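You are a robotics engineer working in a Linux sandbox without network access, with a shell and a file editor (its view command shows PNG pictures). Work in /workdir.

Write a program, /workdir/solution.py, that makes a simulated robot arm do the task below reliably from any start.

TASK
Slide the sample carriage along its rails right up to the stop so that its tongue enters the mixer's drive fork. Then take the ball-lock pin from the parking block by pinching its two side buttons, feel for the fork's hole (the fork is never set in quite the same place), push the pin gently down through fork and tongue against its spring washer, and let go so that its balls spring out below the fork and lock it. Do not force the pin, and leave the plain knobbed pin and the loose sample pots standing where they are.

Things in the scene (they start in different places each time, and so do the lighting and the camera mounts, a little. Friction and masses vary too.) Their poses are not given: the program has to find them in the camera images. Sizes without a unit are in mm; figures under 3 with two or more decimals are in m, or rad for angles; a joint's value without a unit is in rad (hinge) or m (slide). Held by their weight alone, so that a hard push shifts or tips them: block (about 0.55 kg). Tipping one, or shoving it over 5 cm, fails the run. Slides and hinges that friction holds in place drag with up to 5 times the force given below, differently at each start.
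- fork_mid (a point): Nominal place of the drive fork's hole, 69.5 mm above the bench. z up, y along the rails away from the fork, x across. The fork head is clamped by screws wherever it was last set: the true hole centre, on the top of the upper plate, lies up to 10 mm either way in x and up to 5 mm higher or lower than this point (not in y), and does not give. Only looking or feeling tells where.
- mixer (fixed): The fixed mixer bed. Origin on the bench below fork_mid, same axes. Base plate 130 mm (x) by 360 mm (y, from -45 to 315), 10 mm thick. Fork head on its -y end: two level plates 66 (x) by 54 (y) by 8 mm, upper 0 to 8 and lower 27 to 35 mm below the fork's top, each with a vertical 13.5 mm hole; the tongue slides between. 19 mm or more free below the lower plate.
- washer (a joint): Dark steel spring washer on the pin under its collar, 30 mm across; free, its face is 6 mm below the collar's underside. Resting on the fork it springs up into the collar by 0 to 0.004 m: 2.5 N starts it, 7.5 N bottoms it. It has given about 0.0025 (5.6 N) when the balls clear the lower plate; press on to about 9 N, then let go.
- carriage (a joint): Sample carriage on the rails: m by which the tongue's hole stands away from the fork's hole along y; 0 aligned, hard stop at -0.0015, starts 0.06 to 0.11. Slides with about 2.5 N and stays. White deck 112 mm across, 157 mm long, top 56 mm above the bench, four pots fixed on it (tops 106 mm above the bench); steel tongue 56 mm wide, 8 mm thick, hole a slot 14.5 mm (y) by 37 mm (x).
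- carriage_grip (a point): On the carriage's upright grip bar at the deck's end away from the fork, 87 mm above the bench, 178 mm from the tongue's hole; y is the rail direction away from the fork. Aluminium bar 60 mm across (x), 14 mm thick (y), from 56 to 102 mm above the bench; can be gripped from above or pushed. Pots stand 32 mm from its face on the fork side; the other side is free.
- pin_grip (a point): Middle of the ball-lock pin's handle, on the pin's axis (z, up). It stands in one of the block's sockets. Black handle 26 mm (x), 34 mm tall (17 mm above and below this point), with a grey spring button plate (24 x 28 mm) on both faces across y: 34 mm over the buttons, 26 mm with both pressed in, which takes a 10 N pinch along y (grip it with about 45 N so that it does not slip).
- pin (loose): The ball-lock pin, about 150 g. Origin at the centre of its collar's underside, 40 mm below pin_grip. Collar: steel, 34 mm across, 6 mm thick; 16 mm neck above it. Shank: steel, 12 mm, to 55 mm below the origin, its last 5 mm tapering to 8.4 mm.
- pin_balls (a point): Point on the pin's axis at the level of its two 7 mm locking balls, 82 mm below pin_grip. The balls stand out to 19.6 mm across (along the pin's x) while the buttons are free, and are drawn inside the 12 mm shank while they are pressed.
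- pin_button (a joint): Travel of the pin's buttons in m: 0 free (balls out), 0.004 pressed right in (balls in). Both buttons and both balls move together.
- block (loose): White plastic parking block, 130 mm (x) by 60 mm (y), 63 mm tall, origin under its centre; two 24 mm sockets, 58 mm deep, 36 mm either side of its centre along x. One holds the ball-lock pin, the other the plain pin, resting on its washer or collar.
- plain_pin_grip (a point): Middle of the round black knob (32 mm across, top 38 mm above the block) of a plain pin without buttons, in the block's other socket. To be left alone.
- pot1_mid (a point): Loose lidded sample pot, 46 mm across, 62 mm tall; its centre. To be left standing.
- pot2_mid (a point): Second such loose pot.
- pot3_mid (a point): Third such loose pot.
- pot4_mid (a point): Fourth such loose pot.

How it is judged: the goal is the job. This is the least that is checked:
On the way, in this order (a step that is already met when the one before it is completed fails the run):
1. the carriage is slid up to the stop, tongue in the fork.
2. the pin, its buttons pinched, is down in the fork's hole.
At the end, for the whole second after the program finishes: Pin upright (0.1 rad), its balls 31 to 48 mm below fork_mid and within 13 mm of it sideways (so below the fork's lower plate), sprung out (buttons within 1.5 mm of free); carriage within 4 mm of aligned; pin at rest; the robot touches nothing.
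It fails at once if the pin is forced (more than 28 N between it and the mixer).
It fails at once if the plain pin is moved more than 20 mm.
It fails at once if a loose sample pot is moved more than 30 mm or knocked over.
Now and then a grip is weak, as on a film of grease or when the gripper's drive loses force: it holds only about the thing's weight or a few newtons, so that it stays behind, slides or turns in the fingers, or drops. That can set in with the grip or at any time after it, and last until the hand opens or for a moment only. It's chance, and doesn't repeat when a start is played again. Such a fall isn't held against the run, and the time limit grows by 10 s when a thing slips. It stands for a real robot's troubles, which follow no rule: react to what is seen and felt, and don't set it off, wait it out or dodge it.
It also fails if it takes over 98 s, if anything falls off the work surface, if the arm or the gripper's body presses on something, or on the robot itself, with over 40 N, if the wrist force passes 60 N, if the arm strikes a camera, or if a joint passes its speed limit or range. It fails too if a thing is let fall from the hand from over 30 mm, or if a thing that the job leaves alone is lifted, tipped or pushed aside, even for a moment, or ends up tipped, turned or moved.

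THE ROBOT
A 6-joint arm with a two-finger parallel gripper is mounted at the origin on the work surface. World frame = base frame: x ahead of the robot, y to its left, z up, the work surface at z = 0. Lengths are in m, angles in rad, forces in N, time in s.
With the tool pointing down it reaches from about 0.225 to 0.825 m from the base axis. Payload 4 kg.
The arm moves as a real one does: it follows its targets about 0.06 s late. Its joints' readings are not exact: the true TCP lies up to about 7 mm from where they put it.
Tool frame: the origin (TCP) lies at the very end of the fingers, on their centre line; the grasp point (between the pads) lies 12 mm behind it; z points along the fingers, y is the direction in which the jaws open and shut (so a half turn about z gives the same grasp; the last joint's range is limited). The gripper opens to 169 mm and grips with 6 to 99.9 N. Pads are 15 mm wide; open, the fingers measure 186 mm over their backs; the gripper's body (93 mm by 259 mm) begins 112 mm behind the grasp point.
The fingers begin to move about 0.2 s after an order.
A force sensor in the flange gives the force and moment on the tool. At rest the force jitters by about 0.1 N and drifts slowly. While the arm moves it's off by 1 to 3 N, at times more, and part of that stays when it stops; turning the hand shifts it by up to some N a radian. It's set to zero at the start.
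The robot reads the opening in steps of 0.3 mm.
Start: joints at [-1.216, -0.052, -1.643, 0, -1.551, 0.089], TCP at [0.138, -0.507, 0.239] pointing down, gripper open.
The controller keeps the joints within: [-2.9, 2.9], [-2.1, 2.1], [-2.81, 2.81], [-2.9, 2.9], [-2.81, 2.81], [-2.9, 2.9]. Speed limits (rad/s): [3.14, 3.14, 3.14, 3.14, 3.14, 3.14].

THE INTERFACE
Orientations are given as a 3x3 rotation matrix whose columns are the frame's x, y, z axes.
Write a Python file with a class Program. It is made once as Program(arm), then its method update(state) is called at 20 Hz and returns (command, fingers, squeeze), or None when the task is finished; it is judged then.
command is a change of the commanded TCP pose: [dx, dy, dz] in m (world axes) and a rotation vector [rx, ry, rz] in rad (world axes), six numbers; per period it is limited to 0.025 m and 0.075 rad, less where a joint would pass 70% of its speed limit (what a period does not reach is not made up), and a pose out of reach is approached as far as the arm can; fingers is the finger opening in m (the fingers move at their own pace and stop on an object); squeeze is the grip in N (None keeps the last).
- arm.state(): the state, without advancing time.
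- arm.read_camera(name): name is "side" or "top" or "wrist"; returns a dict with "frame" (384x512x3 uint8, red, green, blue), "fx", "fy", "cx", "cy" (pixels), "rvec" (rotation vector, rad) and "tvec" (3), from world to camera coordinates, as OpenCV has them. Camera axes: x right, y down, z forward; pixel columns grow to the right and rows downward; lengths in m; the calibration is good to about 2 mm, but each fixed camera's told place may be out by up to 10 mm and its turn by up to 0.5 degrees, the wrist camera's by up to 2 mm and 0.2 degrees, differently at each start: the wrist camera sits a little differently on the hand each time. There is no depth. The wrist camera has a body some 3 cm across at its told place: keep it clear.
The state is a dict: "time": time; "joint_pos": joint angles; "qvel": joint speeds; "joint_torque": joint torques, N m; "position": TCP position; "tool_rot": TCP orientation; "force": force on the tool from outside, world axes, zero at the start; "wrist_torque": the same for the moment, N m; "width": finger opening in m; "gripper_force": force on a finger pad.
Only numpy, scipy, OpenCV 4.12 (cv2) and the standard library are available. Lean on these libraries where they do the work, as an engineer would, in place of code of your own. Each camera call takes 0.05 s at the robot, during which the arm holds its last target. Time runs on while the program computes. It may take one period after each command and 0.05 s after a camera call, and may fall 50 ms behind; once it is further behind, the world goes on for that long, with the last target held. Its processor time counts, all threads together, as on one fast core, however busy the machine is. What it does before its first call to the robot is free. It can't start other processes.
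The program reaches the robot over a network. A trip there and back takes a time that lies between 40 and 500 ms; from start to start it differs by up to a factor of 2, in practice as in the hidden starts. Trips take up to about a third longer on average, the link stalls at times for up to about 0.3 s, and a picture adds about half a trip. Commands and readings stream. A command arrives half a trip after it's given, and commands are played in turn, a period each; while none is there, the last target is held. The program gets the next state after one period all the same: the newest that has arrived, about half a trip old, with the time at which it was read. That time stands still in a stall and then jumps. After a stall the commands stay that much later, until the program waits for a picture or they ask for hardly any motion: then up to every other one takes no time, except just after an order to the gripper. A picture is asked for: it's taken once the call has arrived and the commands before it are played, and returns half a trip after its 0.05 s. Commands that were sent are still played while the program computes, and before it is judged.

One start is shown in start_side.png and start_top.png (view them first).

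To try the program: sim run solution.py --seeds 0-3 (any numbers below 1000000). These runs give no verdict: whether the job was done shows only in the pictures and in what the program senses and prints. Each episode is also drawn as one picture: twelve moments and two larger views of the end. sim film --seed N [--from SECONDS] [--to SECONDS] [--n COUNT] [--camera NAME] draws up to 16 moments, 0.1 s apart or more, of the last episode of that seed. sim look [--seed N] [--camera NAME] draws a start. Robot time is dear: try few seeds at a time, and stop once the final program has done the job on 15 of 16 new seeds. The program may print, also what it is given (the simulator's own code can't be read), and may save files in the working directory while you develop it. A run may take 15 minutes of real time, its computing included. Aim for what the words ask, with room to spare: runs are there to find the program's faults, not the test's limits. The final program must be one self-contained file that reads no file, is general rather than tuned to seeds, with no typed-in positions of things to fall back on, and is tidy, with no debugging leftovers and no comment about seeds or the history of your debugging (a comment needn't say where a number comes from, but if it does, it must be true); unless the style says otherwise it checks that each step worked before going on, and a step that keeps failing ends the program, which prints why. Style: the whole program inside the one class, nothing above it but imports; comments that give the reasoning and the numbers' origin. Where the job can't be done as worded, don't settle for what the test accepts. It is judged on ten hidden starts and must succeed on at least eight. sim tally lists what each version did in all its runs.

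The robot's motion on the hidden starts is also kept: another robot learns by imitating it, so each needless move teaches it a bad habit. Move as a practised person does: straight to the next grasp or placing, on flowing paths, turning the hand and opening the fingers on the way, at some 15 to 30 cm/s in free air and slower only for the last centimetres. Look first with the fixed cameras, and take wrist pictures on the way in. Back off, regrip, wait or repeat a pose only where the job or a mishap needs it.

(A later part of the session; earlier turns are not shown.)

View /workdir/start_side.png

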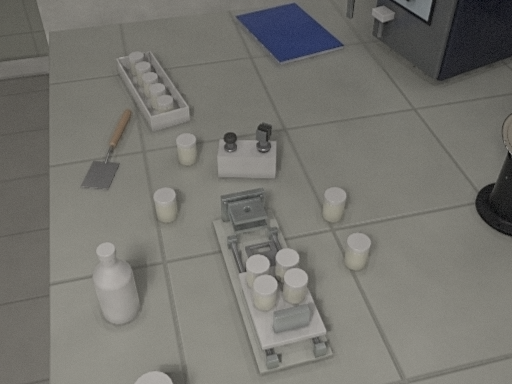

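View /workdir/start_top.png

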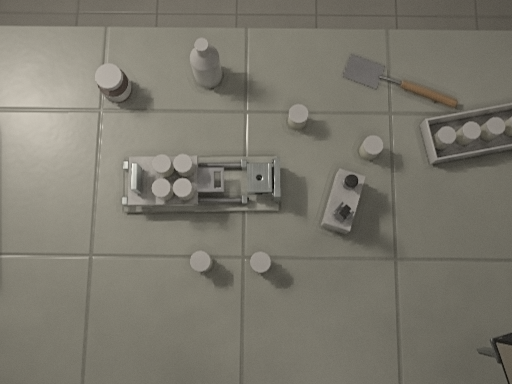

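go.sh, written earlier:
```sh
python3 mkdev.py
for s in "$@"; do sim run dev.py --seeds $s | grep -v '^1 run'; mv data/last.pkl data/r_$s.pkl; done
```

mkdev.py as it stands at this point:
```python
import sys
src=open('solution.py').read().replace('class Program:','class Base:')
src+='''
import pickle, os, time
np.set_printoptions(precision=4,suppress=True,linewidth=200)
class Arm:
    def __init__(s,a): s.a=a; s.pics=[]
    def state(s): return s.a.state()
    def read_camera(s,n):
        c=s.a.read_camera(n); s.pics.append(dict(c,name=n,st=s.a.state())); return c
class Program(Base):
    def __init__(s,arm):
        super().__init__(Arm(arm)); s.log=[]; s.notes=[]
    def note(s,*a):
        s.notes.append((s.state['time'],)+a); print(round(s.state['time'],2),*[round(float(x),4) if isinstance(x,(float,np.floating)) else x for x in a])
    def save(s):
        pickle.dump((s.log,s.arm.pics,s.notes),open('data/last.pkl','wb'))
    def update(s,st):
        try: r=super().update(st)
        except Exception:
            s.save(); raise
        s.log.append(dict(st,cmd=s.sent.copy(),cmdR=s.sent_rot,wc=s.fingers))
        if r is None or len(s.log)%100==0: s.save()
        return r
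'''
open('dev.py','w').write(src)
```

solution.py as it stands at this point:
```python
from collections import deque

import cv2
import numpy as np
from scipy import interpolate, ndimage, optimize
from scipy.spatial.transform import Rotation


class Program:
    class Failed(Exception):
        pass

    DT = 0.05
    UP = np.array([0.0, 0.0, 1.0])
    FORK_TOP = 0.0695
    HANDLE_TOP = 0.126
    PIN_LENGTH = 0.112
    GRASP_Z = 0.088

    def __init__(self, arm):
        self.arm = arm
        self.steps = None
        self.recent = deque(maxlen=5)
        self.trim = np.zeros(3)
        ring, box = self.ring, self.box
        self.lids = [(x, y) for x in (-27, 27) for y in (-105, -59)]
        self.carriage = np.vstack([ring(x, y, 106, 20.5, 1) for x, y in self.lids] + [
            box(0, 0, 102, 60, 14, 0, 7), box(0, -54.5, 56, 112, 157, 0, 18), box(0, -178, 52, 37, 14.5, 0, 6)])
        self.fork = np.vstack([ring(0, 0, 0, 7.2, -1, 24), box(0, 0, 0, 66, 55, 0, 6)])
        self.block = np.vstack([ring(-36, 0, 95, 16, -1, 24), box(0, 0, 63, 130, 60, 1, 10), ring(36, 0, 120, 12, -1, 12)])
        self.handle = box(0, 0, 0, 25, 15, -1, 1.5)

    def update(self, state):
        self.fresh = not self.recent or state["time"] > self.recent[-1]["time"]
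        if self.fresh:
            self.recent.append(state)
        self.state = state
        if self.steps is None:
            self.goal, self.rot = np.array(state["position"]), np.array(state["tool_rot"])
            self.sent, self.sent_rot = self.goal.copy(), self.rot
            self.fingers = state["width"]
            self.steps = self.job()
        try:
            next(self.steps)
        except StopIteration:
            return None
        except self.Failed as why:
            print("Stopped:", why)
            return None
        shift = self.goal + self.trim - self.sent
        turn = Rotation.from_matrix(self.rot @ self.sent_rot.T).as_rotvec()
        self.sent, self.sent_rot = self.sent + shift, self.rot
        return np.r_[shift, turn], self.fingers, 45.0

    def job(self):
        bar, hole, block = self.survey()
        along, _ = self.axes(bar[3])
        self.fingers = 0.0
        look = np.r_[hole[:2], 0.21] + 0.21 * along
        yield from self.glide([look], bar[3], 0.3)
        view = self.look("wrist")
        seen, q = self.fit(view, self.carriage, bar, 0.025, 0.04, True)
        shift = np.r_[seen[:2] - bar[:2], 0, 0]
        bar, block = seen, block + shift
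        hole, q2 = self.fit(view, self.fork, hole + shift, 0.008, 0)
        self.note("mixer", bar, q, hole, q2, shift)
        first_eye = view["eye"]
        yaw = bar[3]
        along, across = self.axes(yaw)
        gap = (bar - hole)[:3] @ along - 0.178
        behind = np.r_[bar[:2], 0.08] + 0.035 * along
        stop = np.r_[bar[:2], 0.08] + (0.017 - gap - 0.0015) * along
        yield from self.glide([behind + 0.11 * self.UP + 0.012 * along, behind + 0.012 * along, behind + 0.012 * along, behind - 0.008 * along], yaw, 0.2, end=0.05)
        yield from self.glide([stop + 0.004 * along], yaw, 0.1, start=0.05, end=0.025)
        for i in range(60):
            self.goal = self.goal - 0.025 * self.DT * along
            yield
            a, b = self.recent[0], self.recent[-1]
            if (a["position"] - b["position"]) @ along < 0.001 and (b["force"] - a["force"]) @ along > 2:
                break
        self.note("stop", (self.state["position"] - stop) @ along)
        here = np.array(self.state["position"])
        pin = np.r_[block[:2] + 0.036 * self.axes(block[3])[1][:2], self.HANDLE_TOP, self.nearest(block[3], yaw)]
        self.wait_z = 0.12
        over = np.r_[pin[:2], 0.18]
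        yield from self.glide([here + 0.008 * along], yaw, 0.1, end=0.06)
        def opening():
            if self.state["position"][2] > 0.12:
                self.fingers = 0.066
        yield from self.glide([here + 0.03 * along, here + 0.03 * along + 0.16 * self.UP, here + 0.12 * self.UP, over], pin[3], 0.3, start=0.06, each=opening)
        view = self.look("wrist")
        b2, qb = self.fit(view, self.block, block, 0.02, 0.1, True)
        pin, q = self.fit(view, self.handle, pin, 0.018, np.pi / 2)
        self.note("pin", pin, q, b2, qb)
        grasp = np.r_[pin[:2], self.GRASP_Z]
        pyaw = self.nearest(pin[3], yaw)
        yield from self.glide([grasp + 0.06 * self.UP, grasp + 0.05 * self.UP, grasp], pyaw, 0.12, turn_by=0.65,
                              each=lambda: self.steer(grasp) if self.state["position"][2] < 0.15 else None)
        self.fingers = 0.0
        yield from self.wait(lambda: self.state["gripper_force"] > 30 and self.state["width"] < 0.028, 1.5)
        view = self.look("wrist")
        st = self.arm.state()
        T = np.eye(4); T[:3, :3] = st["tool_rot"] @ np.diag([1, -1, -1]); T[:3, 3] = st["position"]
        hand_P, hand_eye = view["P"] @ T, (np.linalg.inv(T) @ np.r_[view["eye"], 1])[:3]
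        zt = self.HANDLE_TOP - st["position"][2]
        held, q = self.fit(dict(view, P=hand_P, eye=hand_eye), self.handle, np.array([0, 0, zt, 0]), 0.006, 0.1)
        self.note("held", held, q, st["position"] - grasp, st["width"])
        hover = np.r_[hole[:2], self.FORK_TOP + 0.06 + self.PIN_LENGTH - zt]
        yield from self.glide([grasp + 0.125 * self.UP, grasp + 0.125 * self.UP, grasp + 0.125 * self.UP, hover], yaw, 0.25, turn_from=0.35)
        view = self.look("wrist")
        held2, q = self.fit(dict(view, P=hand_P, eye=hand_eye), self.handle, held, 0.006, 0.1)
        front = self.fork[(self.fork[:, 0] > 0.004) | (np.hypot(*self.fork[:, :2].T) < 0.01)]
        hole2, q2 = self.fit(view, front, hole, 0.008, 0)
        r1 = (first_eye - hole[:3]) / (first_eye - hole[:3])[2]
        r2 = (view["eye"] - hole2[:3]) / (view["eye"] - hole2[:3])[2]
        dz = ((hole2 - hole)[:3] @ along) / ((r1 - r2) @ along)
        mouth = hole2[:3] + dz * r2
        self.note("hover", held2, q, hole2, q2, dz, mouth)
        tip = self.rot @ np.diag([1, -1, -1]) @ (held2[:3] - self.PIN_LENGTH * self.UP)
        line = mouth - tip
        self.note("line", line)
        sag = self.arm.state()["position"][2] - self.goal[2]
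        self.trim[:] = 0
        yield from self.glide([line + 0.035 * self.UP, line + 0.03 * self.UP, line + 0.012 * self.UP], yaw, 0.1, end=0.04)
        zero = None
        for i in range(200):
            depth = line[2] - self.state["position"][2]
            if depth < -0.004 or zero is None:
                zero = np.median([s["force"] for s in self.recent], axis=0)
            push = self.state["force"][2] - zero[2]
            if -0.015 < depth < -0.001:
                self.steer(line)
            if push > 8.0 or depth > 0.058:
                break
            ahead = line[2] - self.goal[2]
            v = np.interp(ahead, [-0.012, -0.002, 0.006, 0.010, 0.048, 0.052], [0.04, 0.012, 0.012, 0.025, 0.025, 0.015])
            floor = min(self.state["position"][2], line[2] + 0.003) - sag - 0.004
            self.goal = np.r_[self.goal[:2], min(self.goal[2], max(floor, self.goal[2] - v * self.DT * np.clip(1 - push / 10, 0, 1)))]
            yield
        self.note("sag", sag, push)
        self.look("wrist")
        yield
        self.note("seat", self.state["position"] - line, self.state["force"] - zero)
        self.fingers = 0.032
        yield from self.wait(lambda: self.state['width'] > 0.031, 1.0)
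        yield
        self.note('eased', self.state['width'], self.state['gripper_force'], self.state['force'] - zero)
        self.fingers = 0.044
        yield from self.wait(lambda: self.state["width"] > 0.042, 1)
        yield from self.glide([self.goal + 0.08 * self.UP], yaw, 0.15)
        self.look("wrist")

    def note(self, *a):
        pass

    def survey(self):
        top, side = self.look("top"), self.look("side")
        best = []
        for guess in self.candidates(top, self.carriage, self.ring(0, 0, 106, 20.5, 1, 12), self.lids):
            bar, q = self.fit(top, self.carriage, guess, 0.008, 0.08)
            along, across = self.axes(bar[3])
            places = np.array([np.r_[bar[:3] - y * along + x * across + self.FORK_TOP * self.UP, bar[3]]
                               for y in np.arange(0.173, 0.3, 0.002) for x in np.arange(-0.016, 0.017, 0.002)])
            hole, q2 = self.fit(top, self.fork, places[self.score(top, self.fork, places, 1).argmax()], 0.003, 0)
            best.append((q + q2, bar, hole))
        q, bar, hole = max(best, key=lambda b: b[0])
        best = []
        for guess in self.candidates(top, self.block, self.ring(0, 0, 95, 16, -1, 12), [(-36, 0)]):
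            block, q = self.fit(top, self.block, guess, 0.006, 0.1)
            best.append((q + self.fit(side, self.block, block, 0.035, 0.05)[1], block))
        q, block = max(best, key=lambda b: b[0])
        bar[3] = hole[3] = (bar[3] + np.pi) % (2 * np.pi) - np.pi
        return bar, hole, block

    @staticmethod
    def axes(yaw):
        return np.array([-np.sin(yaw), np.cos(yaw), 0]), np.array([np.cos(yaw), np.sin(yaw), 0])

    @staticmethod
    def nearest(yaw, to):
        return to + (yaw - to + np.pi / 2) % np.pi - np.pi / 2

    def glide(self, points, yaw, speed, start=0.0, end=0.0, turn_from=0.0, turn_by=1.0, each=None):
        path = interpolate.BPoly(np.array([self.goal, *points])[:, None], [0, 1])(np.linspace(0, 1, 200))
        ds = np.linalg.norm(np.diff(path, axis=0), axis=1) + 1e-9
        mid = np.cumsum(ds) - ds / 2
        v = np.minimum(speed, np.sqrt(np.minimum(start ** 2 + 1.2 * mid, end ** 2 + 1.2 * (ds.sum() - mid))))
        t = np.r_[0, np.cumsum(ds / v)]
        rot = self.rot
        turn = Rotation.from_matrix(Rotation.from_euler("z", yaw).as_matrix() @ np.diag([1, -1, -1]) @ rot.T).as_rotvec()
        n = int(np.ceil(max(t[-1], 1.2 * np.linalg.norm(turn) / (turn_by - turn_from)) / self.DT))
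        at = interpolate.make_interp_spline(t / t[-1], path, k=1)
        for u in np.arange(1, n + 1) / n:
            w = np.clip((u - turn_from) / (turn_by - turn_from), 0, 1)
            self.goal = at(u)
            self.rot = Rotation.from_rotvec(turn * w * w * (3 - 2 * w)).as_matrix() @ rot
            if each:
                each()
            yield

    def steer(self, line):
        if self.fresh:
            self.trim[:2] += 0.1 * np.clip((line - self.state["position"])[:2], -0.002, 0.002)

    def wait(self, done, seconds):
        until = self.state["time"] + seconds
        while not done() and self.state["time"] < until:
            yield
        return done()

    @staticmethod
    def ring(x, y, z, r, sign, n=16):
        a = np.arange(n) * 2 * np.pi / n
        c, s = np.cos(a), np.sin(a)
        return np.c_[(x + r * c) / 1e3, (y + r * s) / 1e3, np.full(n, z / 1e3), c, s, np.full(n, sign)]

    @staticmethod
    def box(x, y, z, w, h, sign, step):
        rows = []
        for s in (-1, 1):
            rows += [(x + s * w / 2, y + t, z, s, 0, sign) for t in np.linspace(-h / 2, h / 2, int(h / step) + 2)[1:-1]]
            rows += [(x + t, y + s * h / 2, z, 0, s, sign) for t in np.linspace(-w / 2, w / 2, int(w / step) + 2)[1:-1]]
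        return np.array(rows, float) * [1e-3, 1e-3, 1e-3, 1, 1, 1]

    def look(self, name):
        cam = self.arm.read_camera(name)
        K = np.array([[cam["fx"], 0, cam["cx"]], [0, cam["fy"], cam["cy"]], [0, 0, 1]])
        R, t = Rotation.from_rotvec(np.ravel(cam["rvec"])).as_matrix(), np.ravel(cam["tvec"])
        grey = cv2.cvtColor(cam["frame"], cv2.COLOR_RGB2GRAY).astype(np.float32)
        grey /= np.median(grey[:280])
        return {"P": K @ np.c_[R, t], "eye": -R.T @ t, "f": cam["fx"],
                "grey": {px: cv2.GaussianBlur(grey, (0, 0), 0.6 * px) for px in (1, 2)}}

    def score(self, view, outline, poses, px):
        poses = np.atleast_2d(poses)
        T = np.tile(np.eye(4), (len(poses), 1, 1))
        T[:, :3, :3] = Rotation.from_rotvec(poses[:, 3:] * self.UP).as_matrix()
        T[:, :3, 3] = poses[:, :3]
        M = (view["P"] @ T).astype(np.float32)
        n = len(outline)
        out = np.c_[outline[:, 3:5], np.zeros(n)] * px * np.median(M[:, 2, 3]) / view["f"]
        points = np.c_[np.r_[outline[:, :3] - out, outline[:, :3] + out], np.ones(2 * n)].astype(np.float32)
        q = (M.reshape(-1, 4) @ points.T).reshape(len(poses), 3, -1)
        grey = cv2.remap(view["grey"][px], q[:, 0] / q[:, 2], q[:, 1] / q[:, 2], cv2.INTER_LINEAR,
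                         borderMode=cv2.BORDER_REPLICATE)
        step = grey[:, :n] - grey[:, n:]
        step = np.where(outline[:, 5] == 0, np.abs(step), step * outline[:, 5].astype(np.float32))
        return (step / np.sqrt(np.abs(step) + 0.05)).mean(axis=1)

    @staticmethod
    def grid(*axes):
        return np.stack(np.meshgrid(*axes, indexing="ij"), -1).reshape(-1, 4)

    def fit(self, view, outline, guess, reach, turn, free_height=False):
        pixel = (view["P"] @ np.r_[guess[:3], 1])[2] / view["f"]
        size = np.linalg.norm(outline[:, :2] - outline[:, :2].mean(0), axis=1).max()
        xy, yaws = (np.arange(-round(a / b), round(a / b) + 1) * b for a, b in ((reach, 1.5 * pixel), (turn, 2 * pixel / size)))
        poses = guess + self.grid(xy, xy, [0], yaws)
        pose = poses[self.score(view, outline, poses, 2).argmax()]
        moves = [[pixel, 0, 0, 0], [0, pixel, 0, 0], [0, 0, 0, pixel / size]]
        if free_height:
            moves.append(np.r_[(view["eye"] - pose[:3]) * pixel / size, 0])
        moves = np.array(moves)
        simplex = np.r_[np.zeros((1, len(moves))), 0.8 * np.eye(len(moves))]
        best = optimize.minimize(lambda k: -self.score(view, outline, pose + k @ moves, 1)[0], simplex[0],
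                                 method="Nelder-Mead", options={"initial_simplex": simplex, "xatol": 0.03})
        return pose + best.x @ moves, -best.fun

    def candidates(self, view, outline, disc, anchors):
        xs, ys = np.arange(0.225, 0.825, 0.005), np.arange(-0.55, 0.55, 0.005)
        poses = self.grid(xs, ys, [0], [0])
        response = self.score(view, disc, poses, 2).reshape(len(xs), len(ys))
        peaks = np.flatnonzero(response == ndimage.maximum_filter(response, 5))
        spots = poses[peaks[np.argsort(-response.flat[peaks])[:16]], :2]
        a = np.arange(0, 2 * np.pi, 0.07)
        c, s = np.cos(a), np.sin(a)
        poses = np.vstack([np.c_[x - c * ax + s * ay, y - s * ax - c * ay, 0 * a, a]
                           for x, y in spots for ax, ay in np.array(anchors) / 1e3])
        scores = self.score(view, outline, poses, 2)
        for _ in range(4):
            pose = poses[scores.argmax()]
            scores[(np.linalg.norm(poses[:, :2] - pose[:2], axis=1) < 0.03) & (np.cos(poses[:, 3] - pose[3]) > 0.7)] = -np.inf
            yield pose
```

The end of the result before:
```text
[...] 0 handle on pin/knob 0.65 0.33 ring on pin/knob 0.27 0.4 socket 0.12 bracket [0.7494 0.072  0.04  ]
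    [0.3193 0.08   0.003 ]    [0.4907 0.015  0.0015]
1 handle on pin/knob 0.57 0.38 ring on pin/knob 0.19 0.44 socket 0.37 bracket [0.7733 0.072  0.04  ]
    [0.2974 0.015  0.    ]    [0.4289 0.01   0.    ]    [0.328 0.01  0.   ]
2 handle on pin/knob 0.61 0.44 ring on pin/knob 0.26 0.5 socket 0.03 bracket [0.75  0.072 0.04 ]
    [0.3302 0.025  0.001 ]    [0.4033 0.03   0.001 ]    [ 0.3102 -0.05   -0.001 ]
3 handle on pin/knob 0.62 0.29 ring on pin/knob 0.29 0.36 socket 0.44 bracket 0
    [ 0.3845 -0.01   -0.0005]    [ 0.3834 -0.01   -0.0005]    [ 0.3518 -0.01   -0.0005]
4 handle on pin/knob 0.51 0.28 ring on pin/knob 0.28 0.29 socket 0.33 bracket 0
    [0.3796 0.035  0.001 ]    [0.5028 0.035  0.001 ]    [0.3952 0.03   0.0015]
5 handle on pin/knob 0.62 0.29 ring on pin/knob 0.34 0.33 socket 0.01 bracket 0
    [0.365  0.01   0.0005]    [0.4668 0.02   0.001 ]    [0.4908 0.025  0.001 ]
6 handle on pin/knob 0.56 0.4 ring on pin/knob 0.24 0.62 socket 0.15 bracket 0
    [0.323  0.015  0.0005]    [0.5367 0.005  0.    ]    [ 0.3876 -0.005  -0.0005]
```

```bash
cd /workdir; cat > solution.py <<'E'
from collections import deque

import cv2
import numpy as np
from scipy import interpolate, ndimage, optimize
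from scipy.spatial.transform import Rotation


class Program:
    """Pushes the carriage to its stop, then pins its tongue in the fork with the ball-lock pin.

    The job is a generator: each `yield` is one control period, after which update() sends the
    change of self.goal and self.rot. Things are found by fitting their known outlines to the
    edges in a picture. A pose is (x, y, z, yaw). The "hand frame" is the tool frame turned half
    a turn about x, so that its z points up when the fingers point down.
    """

    class Failed(Exception):
        """A step could not be done; the message says why."""

    DT = 0.05
    UP = np.array([0.0, 0.0, 1.0])
    FLIP = np.diag([1.0, -1.0, -1.0])
    SQUEEZE = 45.0      # as the task advises
    FORK_TOP = 0.0695   # nominal; the true height is triangulated
    BAR_TO_SLOT = 0.178
    HANDLE_TOP = 0.126  # parked: block 63 + washer 6 + collar to pin_grip 40 + half handle 17
    PIN_LENGTH = 0.112  # handle top to tip: 17 + 40 + 55
    GRIP_DEPTH = 0.037  # fingertips below the handle top: pads cover the buttons, 14 mm off the collar
    SEAT_DEPTH = 0.053  # tip below the fork top with the washer bottomed: shank 55 - 6 + 4
    LOOK_HEIGHT = 0.18  # TCP over the block: the camera sees the handle clear of the fingers
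    STIFFNESS = 5000.0  # N/m of the arm pressing down, measured

    def __init__(self, arm):
        self.arm = arm
        self.steps = None
        self.recent = deque(maxlen=5)
        self.trim = np.zeros(3)  # added to the goal, so that the measured TCP gets there
        ring, box = self.ring, self.box
        # Outlines in mm. Sizes are the task's, except for those measured in wrist pictures: the
        # lids, the deck's and the slot's place, the knob's and the handle's shape, the hole's chamfer.
        self.lids = [(x, y) for x in (-27, 27) for y in (-105, -59)]
        self.carriage_outline = np.vstack(  # origin on the bench under the grip bar
            [ring(x, y, 106, 20.5, 1, 16) for x, y in self.lids]
            + [box(0, 0, 102, 60, 14, 0, 7), box(0, -54.5, 56, 112, 157, 0, 18), box(0, -178, 52, 37, 14.5, 0, 6)])
        self.fork_outline = np.vstack([ring(0, 0, 0, 7.2, -1, 24), box(0, 0, 0, 66, 54, 0, 6)])
        self.block_outline = np.vstack([  # plain pin at -x, the taller ball-lock pin at +x
            box(0, 0, 63, 130, 60, 0, 10), ring(-36, 0, 94, 16, -1, 24), ring(-36, 0, 66, 14, -1, 8),
            ring(36, 0, 122, 12, -1, 12), ring(36, 0, 108, 14, -1, 12), ring(36, 0, 71, 17, -1, 12)])
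        self.handle_outline = box(0, 0, 0, 25, 15, -1, 1.5)  # origin in the handle's top face
        self.knob_outline = ring(0, 0, -32, 16, -1, 24)      # the plain pin, from the same origin

    def update(self, state):
        self.sense(state)
        if self.steps is None:
            self.goal, self.rot = self.position, np.array(state["tool_rot"])
            self.sent, self.sent_rot = self.goal, self.rot
            self.fingers = state["width"]
            self.steps = self.job()
        try:
            next(self.steps)
        except StopIteration:
            return None
        except self.Failed as why:
            print("Stopped:", why)
            return None
        shift = self.goal + self.trim - self.sent
        turn = Rotation.from_matrix(self.rot @ self.sent_rot.T).as_rotvec()
        self.sent, self.sent_rot = self.sent + shift, self.rot
        return np.r_[shift, turn], self.fingers, self.SQUEEZE

    # ------------------------------------------------------------------ the job

    def job(self):
        self.survey()
        yield from self.close_carriage()
        for _ in range(4):
            yield from self.take_pin()
            if (yield from self.carry_pin()) and (yield from self.insert_pin()):
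                yield from self.withdraw()
                print("Done: the pin is locked in the fork.")
                return
            yield from self.back_to_block()
        raise self.Failed("the pin could not be brought into the fork in four tries")

    def survey(self):
        """Find the carriage, the fork and the block with the fixed cameras, good to some 2 cm."""
        top, side = self.look("top"), self.look("side")
        # The four lids look alike from either end; only the right reading has a fork in line.
        found = []
        for guess in self.candidates(top, self.carriage_outline, self.ring(0, 0, 106, 20.5, 1, 12), self.lids):
            bar, bar_match = self.fit(top, self.carriage_outline, guess, 0.008, 0.08)
            across, along = self.axes(bar[3])
            places = np.array([np.r_[bar[:2] + (x * across - (self.BAR_TO_SLOT + gap) * along)[:2], self.FORK_TOP, bar[3]]
                               for gap in np.arange(0, 0.122, 0.002) for x in np.arange(-0.016, 0.017, 0.002)])
            guess = places[self.score(top, self.fork_outline, places, 1).argmax()]
            hole, hole_match = self.fit(top, self.fork_outline, guess, 0.003, 0)
            found.append((bar_match + hole_match, bar, hole))
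        match, self.bar, self.hole = max(found, key=lambda f: f[0])
        if match < 0.6:
            raise self.Failed("the top camera does not show the carriage and the fork")
        # From above both pins are dark spots; the side camera shows which is the taller.
        found = []
        for guess in self.candidates(top, self.block_outline, self.ring(0, 0, 94, 16, -1, 12), [(-36, 0)]):
            block, match = self.fit(top, self.block_outline, guess, 0.006, 0.1)
            found.append((match + self.fit(side, self.block_outline, block, 0.035, 0.05)[1], block))
        match, self.block = max(found, key=lambda f: f[0])
        if match < 0.4:
            raise self.Failed("the fixed cameras do not show the block with its pins")
        # Jaws along the rails, the way round that keeps the last joint near its middle.
        self.mixer_yaw = self.nearest(self.bar[3], np.arctan2(self.hole[1], self.hole[0]))

    def close_carriage(self):
        """Push the bar with the shut fingers until the stop is felt; end above the pin."""
        self.fingers = 0.0
        _, along = self.axes(self.bar[3])
        # From here, on the way to the bar, the wrist camera sees the mixer from end to end.
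        yield from self.glide([np.r_[self.hole[:2], 0.21] + 0.21 * along], self.mixer_yaw, 0.3)
        view = self.look("wrist")
        bar, bar_match = self.fit(view, self.carriage_outline, self.bar, 0.028, 0.04, free_height=True)
        top_error = np.r_[bar[:2] - self.bar[:2], 0, 0]  # the top camera is off as much at the block
        self.hole, hole_match = self.fit(view, self.fork_outline, self.hole + top_error, 0.008, 0)
        if min(bar_match, hole_match) < 0.22:
            raise self.Failed("the wrist camera does not show the mixer where the top camera put it")
        self.first_eye = view["eye"]
        self.block = self.block + top_error

        # Fingertips midway between the deck (56 mm) and the bar's top (102 mm). They touch with the
        # TCP 17 mm from the bar's middle (half the bar and one finger); the stop is 1.5 mm past aligned.
        touch = np.r_[bar[:2], 0.08] + 0.017 * along
        stop = touch - ((bar - self.hole)[:3] @ along - self.BAR_TO_SLOT + 0.0015) * along
        behind = touch + 0.03 * along
        yield from self.glide([behind + 0.11 * self.UP, behind, behind, touch + 0.01 * along], self.mixer_yaw, 0.2, end=0.08)
        yield from self.glide([stop + 0.003 * along], self.mixer_yaw, 0.12, start=0.08, end=0.025)
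        # The drag differs from start to start, so the stop is told by the hand standing still under a
        # rising force. The arm gives about 1 mm for 1.5 N sideways: capping the lead caps the force.
        deadline = self.state["time"] + 4
        while True:
            first, last = self.recent[0], self.recent[-1]
            if ((first["position"] - last["position"]) @ along < 0.001 and (last["force"] - first["force"]) @ along > 2
                    and (self.position - stop) @ along < 0.008):
                break
            if self.state["time"] > deadline:
                raise self.Failed("the carriage does not come up against its stop")
            if (self.position - self.goal) @ along < 0.02:
                self.goal = self.goal - 0.02 * self.DT * along
            yield

        def open_once_clear():
            if self.position[2] > 0.115:
                self.fingers = 0.066

        across, _ = self.axes(self.block[3])
        self.sockets = [np.r_[self.block[:2] + side * across[:2], self.HANDLE_TOP, self.nearest(self.block[3], self.mixer_yaw)]
                        for side in (0.036, -0.036)]
        here = self.position
        yield from self.glide([here + 0.008 * along], self.mixer_yaw, 0.12, end=0.08)
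        yield from self.glide([here + 0.03 * along, here + 0.03 * along + 0.14 * self.UP, here + 0.1 * self.UP,
                               np.r_[self.sockets[0][:2], self.LOOK_HEIGHT]],
                              self.sockets[0][3], 0.3, start=0.08, each=open_once_clear)

    def take_pin(self):
        """From above the block: find the handle and how it is turned, and pinch its buttons."""
        view = self.look("wrist")
        handle = self.find_handle(view, self.sockets[0])
        if handle is None and self.find_handle(view, self.sockets[1]) is not None:
            self.sockets.reverse()
            yield from self.glide([np.r_[self.sockets[0][:2], self.LOOK_HEIGHT]], self.sockets[0][3], 0.2)
            handle = self.find_handle(self.look("wrist"), self.sockets[0])
        if handle is None:
            raise self.Failed("the ball-lock pin does not stand in the block")
        handle[3] = self.nearest(handle[3], self.mixer_yaw)
        self.sockets[0] = handle
        grasp = handle[:3] - self.GRIP_DEPTH * self.UP

        def close_in():
            if self.position[2] < 0.15:
                self.steer(grasp)
            if self.goal[2] < grasp[2] + 0.002:  # the fingers start 0.2 s after the order
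                self.fingers = 0.0

        yield from self.glide([grasp + 0.06 * self.UP, grasp + 0.05 * self.UP, grasp], handle[3], 0.15,
                              turning=(0, 0.6), each=close_in)
        yield from self.pinch()
        self.trim[:] = 0
        self.sag = self.position[2] - self.goal[2]  # how far the arm at rest stays above its goal
        # The arm stands still, so this picture also gives the camera's place on the hand. Pin and
        # hole are then measured by the same camera, and the error of its mount cancels.
        view = self.look("wrist")
        self.hand_camera = view["P"] @ self.hand_frame()
        self.note_pin(view, self.HANDLE_TOP - self.position[2])

    def carry_pin(self):
        """Bring the pin over the fork and look for the hole. False if the grip failed on the way."""
        socket = self.sockets[0]

        def in_trouble():  # a grip that goes soft is best renewed while the socket is still below
            return self.empty() or (not self.pinched() and np.linalg.norm(self.goal[:2] - socket[:2]) < 0.005)

        # Straight up out of the socket, then across with the tip 60 mm above the fork: that clears
        # the plain pin, and from there the camera sees the hole past the collar.
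        above = self.goal + 0.125 * self.UP
        hover = np.r_[self.hole[:2], self.FORK_TOP + 0.06 + self.PIN_LENGTH - self.GRIP_DEPTH]
        if not (yield from self.glide([above, above, above, hover], self.mixer_yaw, 0.28, turning=(0.35, 1), each=in_trouble)):
            return False
        view = self.look("wrist")
        if self.empty():
            return False
        self.track_pin(view)

        outline = self.fork_outline  # the pin hides the plate's rear half
        outline = outline[(outline[:, 0] > 0.004) | (np.hypot(outline[:, 0], outline[:, 1]) < 0.01)]
        hole, match = self.fit(view, outline, np.r_[self.hole[:3], self.mixer_yaw], 0.008, 0)
        if match < 0.25:
            return False
        # The first wrist picture saw the hole from along the rails: the two rays cross at its height.
        _, along = self.axes(self.mixer_yaw)
        old_ray, ray = (r / r[2] for r in (self.first_eye - self.hole[:3], view["eye"] - hole[:3]))
        height = (hole - self.hole)[:3] @ along / ((old_ray - ray) @ along)
        self.mouth = hole[:3] + np.clip(height, -0.009, 0.009) * ray
        return True

    def insert_pin(self):
        """Feel the pin into the hole, press it home and let the balls out. False if it won't go in."""
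        line = yield from self.line_up(self.mouth, self.mixer_yaw)
        searched = False
        for _ in range(6):
            yield from self.press(line, self.SEAT_DEPTH + 0.008)
            depth = line[2] - self.position[2]
            if self.pinched() and self.push() > 6 and depth > 0.043:
                # Past the lower plate (35 mm) only the washer can push back.
                if (yield from self.let_go()):
                    return True
                yield from self.pinch()
                continue
            # Stopped short, or went on without force: see whether the pin has slid in the fingers.
            before = self.handle[2]
            self.track_pin(self.look("wrist"))
            slid = self.handle[2] - before
            line = line - slid * self.UP
            depth = line[2] - self.position[2]
            if depth > 0.007:  # in the hole, where it can stand by itself
                line = yield from self.regrip(depth)
            elif self.empty() or searched or not (yield from self.feel(line)):
                return False
            else:
                searched = True
                line = np.r_[self.goal[:2], line[2]]
        raise self.Failed("the pin is in the fork's hole but will not go down and lock")

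    def let_go(self):
        """Ease the fingers off while they still hold the pin down; True if the buttons follow them.

        The buttons can only do that when the balls are free below the fork. At 32 mm their spring
        presses on a pad with nearly 5 N (measured)."""
        self.fingers = 0.032
        yield from self.wait(lambda: self.state["width"] > 0.0315, 1.5)
        return (yield from self.wait(lambda: self.state["width"] > 0.0305 and self.state["gripper_force"] > 2, 0.3))

    def withdraw(self):
        yield from self.open_fingers()
        yield from self.glide([self.goal + 0.08 * self.UP], self.mixer_yaw, 0.2)
        locked = np.r_[self.mouth + (self.PIN_LENGTH - self.SEAT_DEPTH) * self.UP, self.mixer_yaw]
        if self.fit(self.look("wrist"), self.handle_outline, locked, 0.005, 0.3)[1] < 0.25:
            raise self.Failed("the pin is not seen in the fork after letting go")

    # ------------------------------------------------------------------ grip and contact

    def pinched(self):
        """Both buttons right in (26 mm, which takes 10 N), with force to spare."""
        return 0.022 < self.state["width"] < 0.0275 and self.state["gripper_force"] > 20

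    def empty(self):
        return self.state["width"] < 0.02

    def pinch(self):
        for _ in range(3):
            self.fingers = 0.0
            yield from self.wait(lambda: self.empty() or (self.pinched() and self.state["gripper_force"] > 35), 1.5)
            if self.pinched():
                return
            yield from self.open_fingers()
        raise self.Failed("the fingers do not get a firm pinch on the pin's buttons")

    def open_fingers(self):
        self.fingers = 0.046  # 6 mm clear of either button, and well short of the carriage's pots
        if not (yield from self.wait(lambda: self.state["width"] > 0.042, 2.0)):
            raise self.Failed("the fingers do not open")

    def regrip(self, depth):
        """Take a new grip on the pin, which stands `depth` deep in the hole. Returns the new line."""
        top = self.mouth[2] - depth + self.PIN_LENGTH
        self.goal = np.r_[self.goal[:2], self.position[2] - self.sag]
        yield from self.open_fingers()
        # Let go, the pin may sink until its balls or its washer carry it.
        view = self.look("wrist")
        places = self.grid([self.mouth[0]], [self.mouth[1]], np.arange(self.mouth[2] + 0.055, top + 0.008, 0.001), [self.mixer_yaw])
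        top = places[self.score(view, self.handle_outline, places, 2).argmax(), 2]
        self.trim[:] = 0
        yield from self.glide([np.r_[self.mouth[:2], top - self.GRIP_DEPTH - self.sag]], self.mixer_yaw, 0.08)
        yield from self.pinch()
        self.note_pin(self.look("wrist"), top - self.position[2])
        self.free_force = self.state["force"]
        return np.r_[self.goal[:2], self.mouth[2] + self.PIN_LENGTH - self.handle[2]]

    def back_to_block(self):
        """After a mishap: put the pin, if still held, back in its socket, and get set to take it anew."""
        socket = self.sockets[0]
        if not self.empty():
            self.track_pin(self.look("wrist"))
            mouth = socket[:3] - 0.063 * self.UP  # the block's top
            if np.linalg.norm(self.goal[:2] - socket[:2]) > 0.02:
                hover = np.r_[socket[:2], self.FORK_TOP + 0.06 + self.PIN_LENGTH - self.handle[2]]
                yield from self.glide([np.r_[self.goal[:2], hover[2]]] * 3 + [hover], socket[3], 0.25, turning=(0.3, 1))
            line = yield from self.line_up(mouth, socket[3])
            yield from self.press(line, 0.049, limit=4)  # 49 mm deep the washer meets the block
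            if line[2] - self.position[2] < 0.02 and not self.empty():
                raise self.Failed("the pin does not go back into its socket")
            yield from self.open_fingers()
        self.fingers = 0.066
        self.trim[:] = 0
        look = np.r_[socket[:2], self.LOOK_HEIGHT]
        yield from self.glide([np.r_[self.goal[:2], max(self.goal[2], look[2])]] * 2 + [look], socket[3], 0.25, turning=(0.5, 1))

    def line_up(self, mouth, yaw):
        """Bring the pin upright over a hole. Returns the TCP position at which its tip is in the mouth."""
        tip = self.handle - self.PIN_LENGTH * Rotation.from_euler("y", self.tilt).apply(self.UP)
        line = mouth - Rotation.from_euler("ZY", [yaw, -self.tilt]).apply(tip)
        rise = max(self.goal[2] - line[2], 0.012)
        yield from self.glide([line + max(share * rise, 0.012) * self.UP for share in (0.7, 0.6, 0)], yaw, 0.12,
                              end=0.04, turning=(0, 0.8), tilt=-self.tilt)
        self.free_force = self.steady_force()
        return line

    def press(self, line, travel, limit=8.5):
        """Lower the pin from `line` until it pushes back with `limit`, is lost or is `travel` deep."""
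        deadline = self.state["time"] + 10
        while self.state["time"] < deadline and not self.empty():
            depth = line[2] - self.position[2]
            if depth < -0.005 and abs(self.push()) < 3:
                self.free_force = self.steady_force()
            if depth > travel or self.push() > (min(limit, 6) if depth < 0.007 else limit):
                return
            side = (self.state["force"] - self.free_force)[:2]
            strength = np.linalg.norm(side)
            if strength > 1.5 and depth > -0.003 and self.fresh:  # the taper and the bore guide the hand
                self.trim[:2] += 0.00005 * min(strength - 1.5, 4) * side / strength
            elif -0.015 < depth < -0.001:
                self.steer(line)
            # Slow at the mouth and on the washer, and slower as the force builds up.
            speed = np.interp(line[2] - self.goal[2], [-0.012, -0.002, 0.006, 0.010, 0.048, 0.052],
                              [0.04, 0.011, 0.011, 0.025, 0.025, 0.015]) * np.clip(1 - self.push() / 11, 0, 1)
            # Readings come late, so the goal may lead the last one only by what gives 15 N at the
            # mouth and 21 N inside, however the link stalls. The pin stands 28 N.
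            lead = (15 if depth < 0.007 else 21) / self.STIFFNESS
            floor = min(self.position[2], line[2] + 0.003) - self.sag - lead
            self.goal = np.r_[self.goal[:2], min(self.goal[2], max(floor, self.goal[2] - speed * self.DT))]
            yield

    def feel(self, line):
        """Slide the tip over the plate in a spiral, pressing lightly, until it dips into the hole."""
        centre, level, angle = self.goal[:2], self.position[2], 0.0
        pitch = 0.0035 / (2 * np.pi)  # the taper finds the hole from 2.5 mm off, so the turns overlap
        z = level - self.sag - 4 / self.STIFFNESS
        while pitch * angle < 0.010 and not self.empty():
            if self.position[2] < level - 0.0012:
                self.goal = np.r_[self.position[:2], z]
                return True
            if self.fresh:
                angle += 0.010 * self.DT / (pitch * np.hypot(1, angle))
                z += 0.15 * np.clip(self.push() - 4, -4, 2) / self.STIFFNESS
            self.goal = np.r_[centre + pitch * angle * np.array([np.cos(angle), np.sin(angle)]), z]
            yield
        return False

    def push(self):
        return self.state["force"][2] - self.free_force[2]

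    def steady_force(self):
        return np.median([s["force"] for s in self.recent], axis=0)

    # ------------------------------------------------------------------ motion

    def sense(self, state):
        self.fresh = not self.recent or state["time"] > self.recent[-1]["time"]
        if self.fresh:
            self.recent.append(state)
        self.state, self.position = state, np.array(state["position"])

    def glide(self, points, yaw, speed, start=0.0, end=0.0, turning=(0, 1), tilt=0.0, each=None):
        """Follow the Bezier curve from the goal over `points`, turning in the share `turning` of the time.

        `each` is called every period; if it returns True the hand brakes and the result is False."""
        path = interpolate.BPoly(np.array([self.goal, *points])[:, None], [0, 1])(np.linspace(0, 1, 200))
        ds = np.linalg.norm(np.diff(path, axis=0), axis=1) + 1e-9
        done = np.cumsum(ds) - ds / 2
        # v^2 = v0^2 + 2 a s at both ends, with a gentle a = 0.6 m/s^2
        v = np.minimum(speed, np.sqrt(np.minimum(start ** 2 + 1.2 * done, end ** 2 + 1.2 * (ds.sum() - done))))
        times = np.r_[0, np.cumsum(ds / v)]
        place = interpolate.make_interp_spline(times / times[-1], path, k=1)
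        rot = self.rot
        turn = Rotation.from_matrix(Rotation.from_euler("ZY", [yaw, tilt]).as_matrix() @ self.FLIP @ rot.T).as_rotvec()
        # The eased turn peaks at 1.5 times its mean rate; this keeps it under the limit of 1.5 rad/s.
        periods = int(np.ceil(max(times[-1], 1.1 * np.linalg.norm(turn) / np.ptp(turning)) / self.DT))
        for u in np.arange(1, periods + 1) / periods:
            w = np.interp(u, turning, (0, 1))
            step, self.goal = place(u) - self.goal, place(u)
            self.rot = Rotation.from_rotvec(turn * w * w * (3 - 2 * w)).as_matrix() @ rot
            yield
            if each and each():
                for share in (0.7, 0.4, 0.15):
                    self.goal = self.goal + share * step
                    yield
                return False
        return True

    def steer(self, line):
        """The arm stays a millimetre or two beside its goal: trim that away on a vertical approach."""
        if self.fresh:
            self.trim[:2] += 0.1 * np.clip((line - self.position)[:2], -0.002, 0.002)

    def wait(self, done, seconds):
        deadline = self.state["time"] + seconds
        while not done() and self.state["time"] < deadline:
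            yield
        return done()

    def hand_frame(self):
        frame = np.eye(4)
        frame[:3, :3], frame[:3, 3] = self.state["tool_rot"] @ self.FLIP, self.position
        return frame

    @staticmethod
    def axes(yaw):
        return np.array([np.cos(yaw), np.sin(yaw), 0]), np.array([-np.sin(yaw), np.cos(yaw), 0])

    @staticmethod
    def nearest(yaw, to):
        """Of yaw and its half turns, which give the same grasp, the one nearest `to`."""
        return to + (yaw - to + np.pi / 2) % np.pi - np.pi / 2

    # ------------------------------------------------------------------ vision

    def find_handle(self, view, socket):
        """The pose of the handle's top near a socket, or None if that is empty or holds the knob."""
        pose, match = self.fit(view, self.handle_outline, socket, 0.018, np.pi / 2)
        knob_match = self.fit(view, self.knob_outline, socket, 0.018, 0)[1]
        return pose if match > max(0.35, knob_match + 0.08) else None

    def note_pin(self, view, height):
        """Record where the freshly gripped pin sits in the hand frame, its top `height` above the TCP."""
        pose, _ = self.fit(dict(view, P=self.hand_camera), self.handle_outline, np.array([0, 0, height, 0]), 0.005, 0.1)
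        self.handle, self.tilt = pose[:3], 0.0
        self.pivot_x = pose[0]

    def track_pin(self, view):
        """Update the pin's place in the hand if it has slid along the pads or swung between them."""
        view = dict(view, P=self.hand_camera)
        pose, match = self.fit(view, self.handle_outline, np.r_[self.handle, 0], 0.003, 0.05)
        if match > 0.25 and np.linalg.norm(pose[:3] - self.handle) < 0.0007:
            return
        # The handle's top and the collar's front rim shift together in a slide and oppositely in a
        # swing. The pin swings about the middle of its buttons, 17 mm below the top.
        rim = self.ring(0, 0, -54, 17, -1, 48)
        outline = np.vstack([self.handle_outline[::2], rim[rim[:, 3] > 0.5]]) + [0, 0, 0.017, 0, 0, 0]
        pivots = self.grid([self.pivot_x], [self.handle[1]], np.arange(-0.05, 0.04, 0.0005), [0])
        found = []
        for tilt in np.r_[0, np.arange(0.04, 0.3, 0.01), -np.arange(0.04, 0.3, 0.01)]:  # less is lost in the noise
            swing = Rotation.from_euler("y", tilt)
            scores = self.score(view, np.c_[swing.apply(outline[:, :3]), outline[:, 3:]], pivots, 1)
            found.append((scores.max() - (0.03 if tilt else 0), tilt, pivots[scores.argmax(), :3] + swing.apply(0.017 * self.UP)))
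        _, self.tilt, self.handle = max(found, key=lambda f: f[0])

    def look(self, name):
        """A picture in grey, scaled to its own brightness and smoothed for fine and coarse edges."""
        camera = self.arm.read_camera(name)
        self.sense(self.arm.state())
        K = np.array([[camera["fx"], 0, camera["cx"]], [0, camera["fy"], camera["cy"]], [0, 0, 1]])
        R, t = Rotation.from_rotvec(np.ravel(camera["rvec"])).as_matrix(), np.ravel(camera["tvec"])
        grey = cv2.cvtColor(camera["frame"], cv2.COLOR_RGB2GRAY).astype(np.float32)
        grey /= np.median(grey[:280])  # the gripper's body fills the wrist picture below that row
        return {"P": K @ np.c_[R, t], "eye": -R.T @ t, "focal": camera["fx"],
                "grey": {px: cv2.GaussianBlur(grey, (0, 0), 0.6 * px) for px in (1, 2)}}

    # An outline has a row for each edge point: x, y, z, the outward normal's x and y, and a sign that
    # is 1 where the inside is brighter, -1 where it is darker and 0 where it may be either.

    @staticmethod
    def ring(x, y, z, radius, sign, count):
        a = np.arange(count) * 2 * np.pi / count
        rows = np.c_[x + radius * np.cos(a), y + radius * np.sin(a), np.full(count, z), np.cos(a), np.sin(a), np.full(count, sign)]
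        return rows * [1e-3, 1e-3, 1e-3, 1, 1, 1]

    @staticmethod
    def box(x, y, z, width, length, sign, spacing):
        rows = []
        for s in (-1, 1):
            rows += [(x + s * width / 2, y + t * length, z, s, 0, sign) for t in np.linspace(-0.5, 0.5, int(length / spacing) + 2)[1:-1]]
            rows += [(x + t * width, y + s * length / 2, z, 0, s, sign) for t in np.linspace(-0.5, 0.5, int(width / spacing) + 2)[1:-1]]
        return np.array(rows) * [1e-3, 1e-3, 1e-3, 1, 1, 1]

    @staticmethod
    def grid(*axes):
        return np.stack(np.meshgrid(*axes, indexing="ij"), axis=-1).reshape(-1, 4)

    def score(self, view, outline, poses, px):
        """For each pose, the mean step in brightness across the outline, read `px` pixels to either side."""
        poses = np.atleast_2d(poses)
        frames = np.tile(np.eye(4), (len(poses), 1, 1))
        frames[:, :3, :3], frames[:, :3, 3] = Rotation.from_rotvec(poses[:, 3:] * self.UP).as_matrix(), poses[:, :3]
        cameras = (view["P"] @ frames).astype(np.float32)
        n = len(outline)
        out = np.c_[outline[:, 3:5], np.zeros(n)] * px * np.median(cameras[:, 2, 3]) / view["focal"]
        points = np.c_[np.r_[outline[:, :3] - out, outline[:, :3] + out], np.ones(2 * n)].astype(np.float32)
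        u, v, w = (cameras.reshape(-1, 4) @ points.T).reshape(len(poses), 3, -1).transpose(1, 0, 2)
        grey = cv2.remap(view["grey"][px], u / w, v / w, cv2.INTER_LINEAR, borderMode=cv2.BORDER_REPLICATE)
        step = grey[:, :n] - grey[:, n:]
        step = np.where(outline[:, 5] == 0, np.abs(step), step * outline[:, 5].astype(np.float32))
        return (step / np.sqrt(np.abs(step) + 0.05)).mean(axis=1)  # the root keeps a few glints from winning

    def fit(self, view, outline, guess, reach, turn, free_height=False):
        """The best pose within `reach` and `turn` of the guess, to a fraction of a pixel, and its score."""
        pixel = (view["P"] @ np.r_[guess[:3], 1])[2] / view["focal"]
        size = np.linalg.norm(outline[:, :2] - outline[:, :2].mean(axis=0), axis=1).max()
        shifts, turns = (np.arange(-round(span / step), round(span / step) + 1) * step
                         for span, step in ((reach, 1.5 * pixel), (turn, 2 * pixel / size)))
        poses = guess + self.grid(shifts, shifts, [0], turns)
        pose = poses[self.score(view, outline, poses, 2).argmax()]
        moves = np.diag([pixel, pixel, 0, pixel / size])[[0, 1, 3]]  # each shifts the outline by about a pixel
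        if free_height:
            moves = np.vstack([moves, np.r_[(view["eye"] - pose[:3]) * pixel / size, 0]])
        simplex = np.vstack([np.zeros(len(moves)), 0.8 * np.eye(len(moves))])
        best = optimize.minimize(lambda k: -self.score(view, outline, pose + k @ moves, 1)[0], simplex[0],
                                 method="Nelder-Mead", options={"initial_simplex": simplex, "xatol": 0.03})
        return pose + best.x @ moves, -best.fun

    def candidates(self, view, outline, disc, anchors):
        """Four distinct likely poses anywhere in reach, for an outline with round parts at `anchors` (mm)."""
        xs, ys = np.arange(0.225, 0.825, 0.005), np.arange(-0.55, 0.55, 0.005)
        poses = self.grid(xs, ys, [0], [0])
        response = self.score(view, disc, poses, 2).reshape(len(xs), len(ys))
        peaks = np.flatnonzero(response == ndimage.maximum_filter(response, 5))
        spots = poses[peaks[np.argsort(-response.flat[peaks])[:16]], :2]
        yaw = np.arange(-np.pi, np.pi, 0.07)
        c, s = np.cos(yaw), np.sin(yaw)
        poses = np.vstack([np.c_[x - c * ax + s * ay, y - s * ax - c * ay, 0 * yaw, yaw]
                           for x, y in spots for ax, ay in np.array(anchors) / 1e3])
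        scores = self.score(view, outline, poses, 2)
        for _ in range(4):
            pose = poses[scores.argmax()]
            scores[(np.linalg.norm(poses[:, :2] - pose[:2], axis=1) < 0.03) & (np.cos(poses[:, 3] - pose[3]) > 0.7)] = -np.inf
            yield pose
E
cat > mkdev.py <<'E'
import sys,os
src=open('solution.py').read().replace('class Program:','class Base:')
src+='''
import pickle, os, time, inspect
np.set_printoptions(precision=4,suppress=True,linewidth=200)
class Arm:
    def __init__(s,a): s.a=a; s.pics=[]
    def state(s): return s.a.state()
    def read_camera(s,n):
        c=s.a.read_camera(n); s.pics.append(dict(c,name=n,st=s.a.state())); return c
class Logged(Base):
    def __init__(s,arm):
        super().__init__(Arm(arm)); s.log=[]; s.notes=[]; s.fits=[]
    def note(s,*a):
        s.notes.append((s.state['time'],)+a); print(round(s.state['time'],2),*[round(float(x),4) if isinstance(x,(float,np.floating)) else x for x in a])
    def save(s):
        pickle.dump((s.log,s.arm.pics,s.notes),open('data/last.pkl','wb'))
    def fit(s,*a,**k):
        r=super().fit(*a,**k)
        if len(s.arm.pics)>2: s.fits.append(round(float(r[1]),2))
        return r
    def press(s,line,*a,**k):
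        peak=0
        for _ in super().press(line,*a,**k):
            peak=max(peak,s.push()); yield
        s.note('press end: depth',line[2]-s.position[2],'xy',(s.position-line)[:2],'F',np.round(s.state['force']-s.free_force,1),'trim',s.trim[:2],'w',s.state['width'])
    def track_pin(s,v):
        b=s.handle.copy(); super().track_pin(v)
        if np.any(b!=s.handle): s.note('PIN MOVED',b,s.handle,s.tilt)
    def update(s,st):
        try: r=super().update(st)
        except Exception:
            s.save(); raise
        s.log.append(dict(st,cmd=s.sent.copy(),cmdR=s.sent_rot,wc=s.fingers,push=s.push() if hasattr(s,'free_force') else 0))
        if r is None: print('fits',s.fits,'peak push',round(max(l['push'] for l in s.log),1))
        if r is None or len(s.log)%40==0: s.save()
        return r
def wrap(n):
    def f(s,*a,**k):
        s.note(n.upper()); r=yield from getattr(Base,n)(s,*a,**k); s.note(n,'->',r); return r
    setattr(Logged,n,f)
for n in ('regrip','feel','back_to_block'): wrap(n)
class Program(Logged):
    pass
'''
if os.environ.get('INJ'): src+=open(os.environ['INJ']).read()
open('dev.py','w').write(src)
E
bash go.sh 7 8 9 10
```

```text
seed 7: ran (22.06 s, 0.29 s of it while the program computed)
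  peaks (forces smoothed over 0.04 s; joint_speed as a share of its limit): {'wrist_N': 25.17, 'joint_speed': 0.24}
  printed:
    18.83 press end: depth 0.0527 xy [ 0.0001 -0.0002] F [-1.1  0.3  9.9] trim [ 0.0012 -0.0001] w 0.0252
    Done: the pin is locked in the fork.
    fits [0.41, 0.51, 0.58, 0.29, 0.39, 0.38, 0.64, 0.51] peak push 11.6
seed 7 drawn, picture: /workdir/pics/film_23_7.png
seed 8: ran (21.76 s, 0.25 s of it while the program computed)
  peaks (forces smoothed over 0.04 s; joint_speed as a share of its limit): {'wrist_N': 24.53, 'joint_speed': 0.26}
  printed:
    18.59 press end: depth 0.0516 xy [-0.      0.0005] F [-1.8  0.9  9.9] trim [0.0011 0.0004] w 0.0252
    Done: the pin is locked in the fork.
    fits [0.44, 0.82, 0.61, 0.25, 0.5, 0.54, 0.74, 0.65] peak push 12.2
seed 8 drawn, picture: /workdir/pics/film_24_8.png
seed 9: ran (19.89 s, 0.26 s of it while the program computed)
  peaks (forces smoothed over 0.04 s; joint_speed as a share of its limit): {'wrist_N': 19.5, 'joint_speed': 0.4}
  printed:
    16.85 press end: depth 0.0519 xy [-0.0005 -0.0003] F [-2.8 -2.3  8.7] trim [ 0.0001 -0.0009] w 0.0252
    Done: the pin is locked in the fork.
    fits [0.4, 0.61, 0.45, 0.27, 0.35, 0.35, 0.56, 0.53] peak push 9.4
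seed 9 drawn, picture: /workdir/pics/film_25_9.png
seed 10: ran (19.76 s, 0.26 s of it while the program computed)
  peaks (forces smoothed over 0.04 s; joint_speed as a share of its limit): {'wrist_N': 21.98, 'joint_speed': 0.43}
  printed:
    16.72 press end: depth 0.0508 xy [-0.0002  0.0003] F [-1.2 -1.8  8.6] trim [0.0011 0.0003] w 0.0252
    Done: the pin is locked in the fork.
    fits [0.43, 0.6, 0.56, 0.34, 0.41, 0.39, 0.69, 0.65] peak push 11.3
seed 10 drawn, picture: /workdir/pics/film_26_10.png
```

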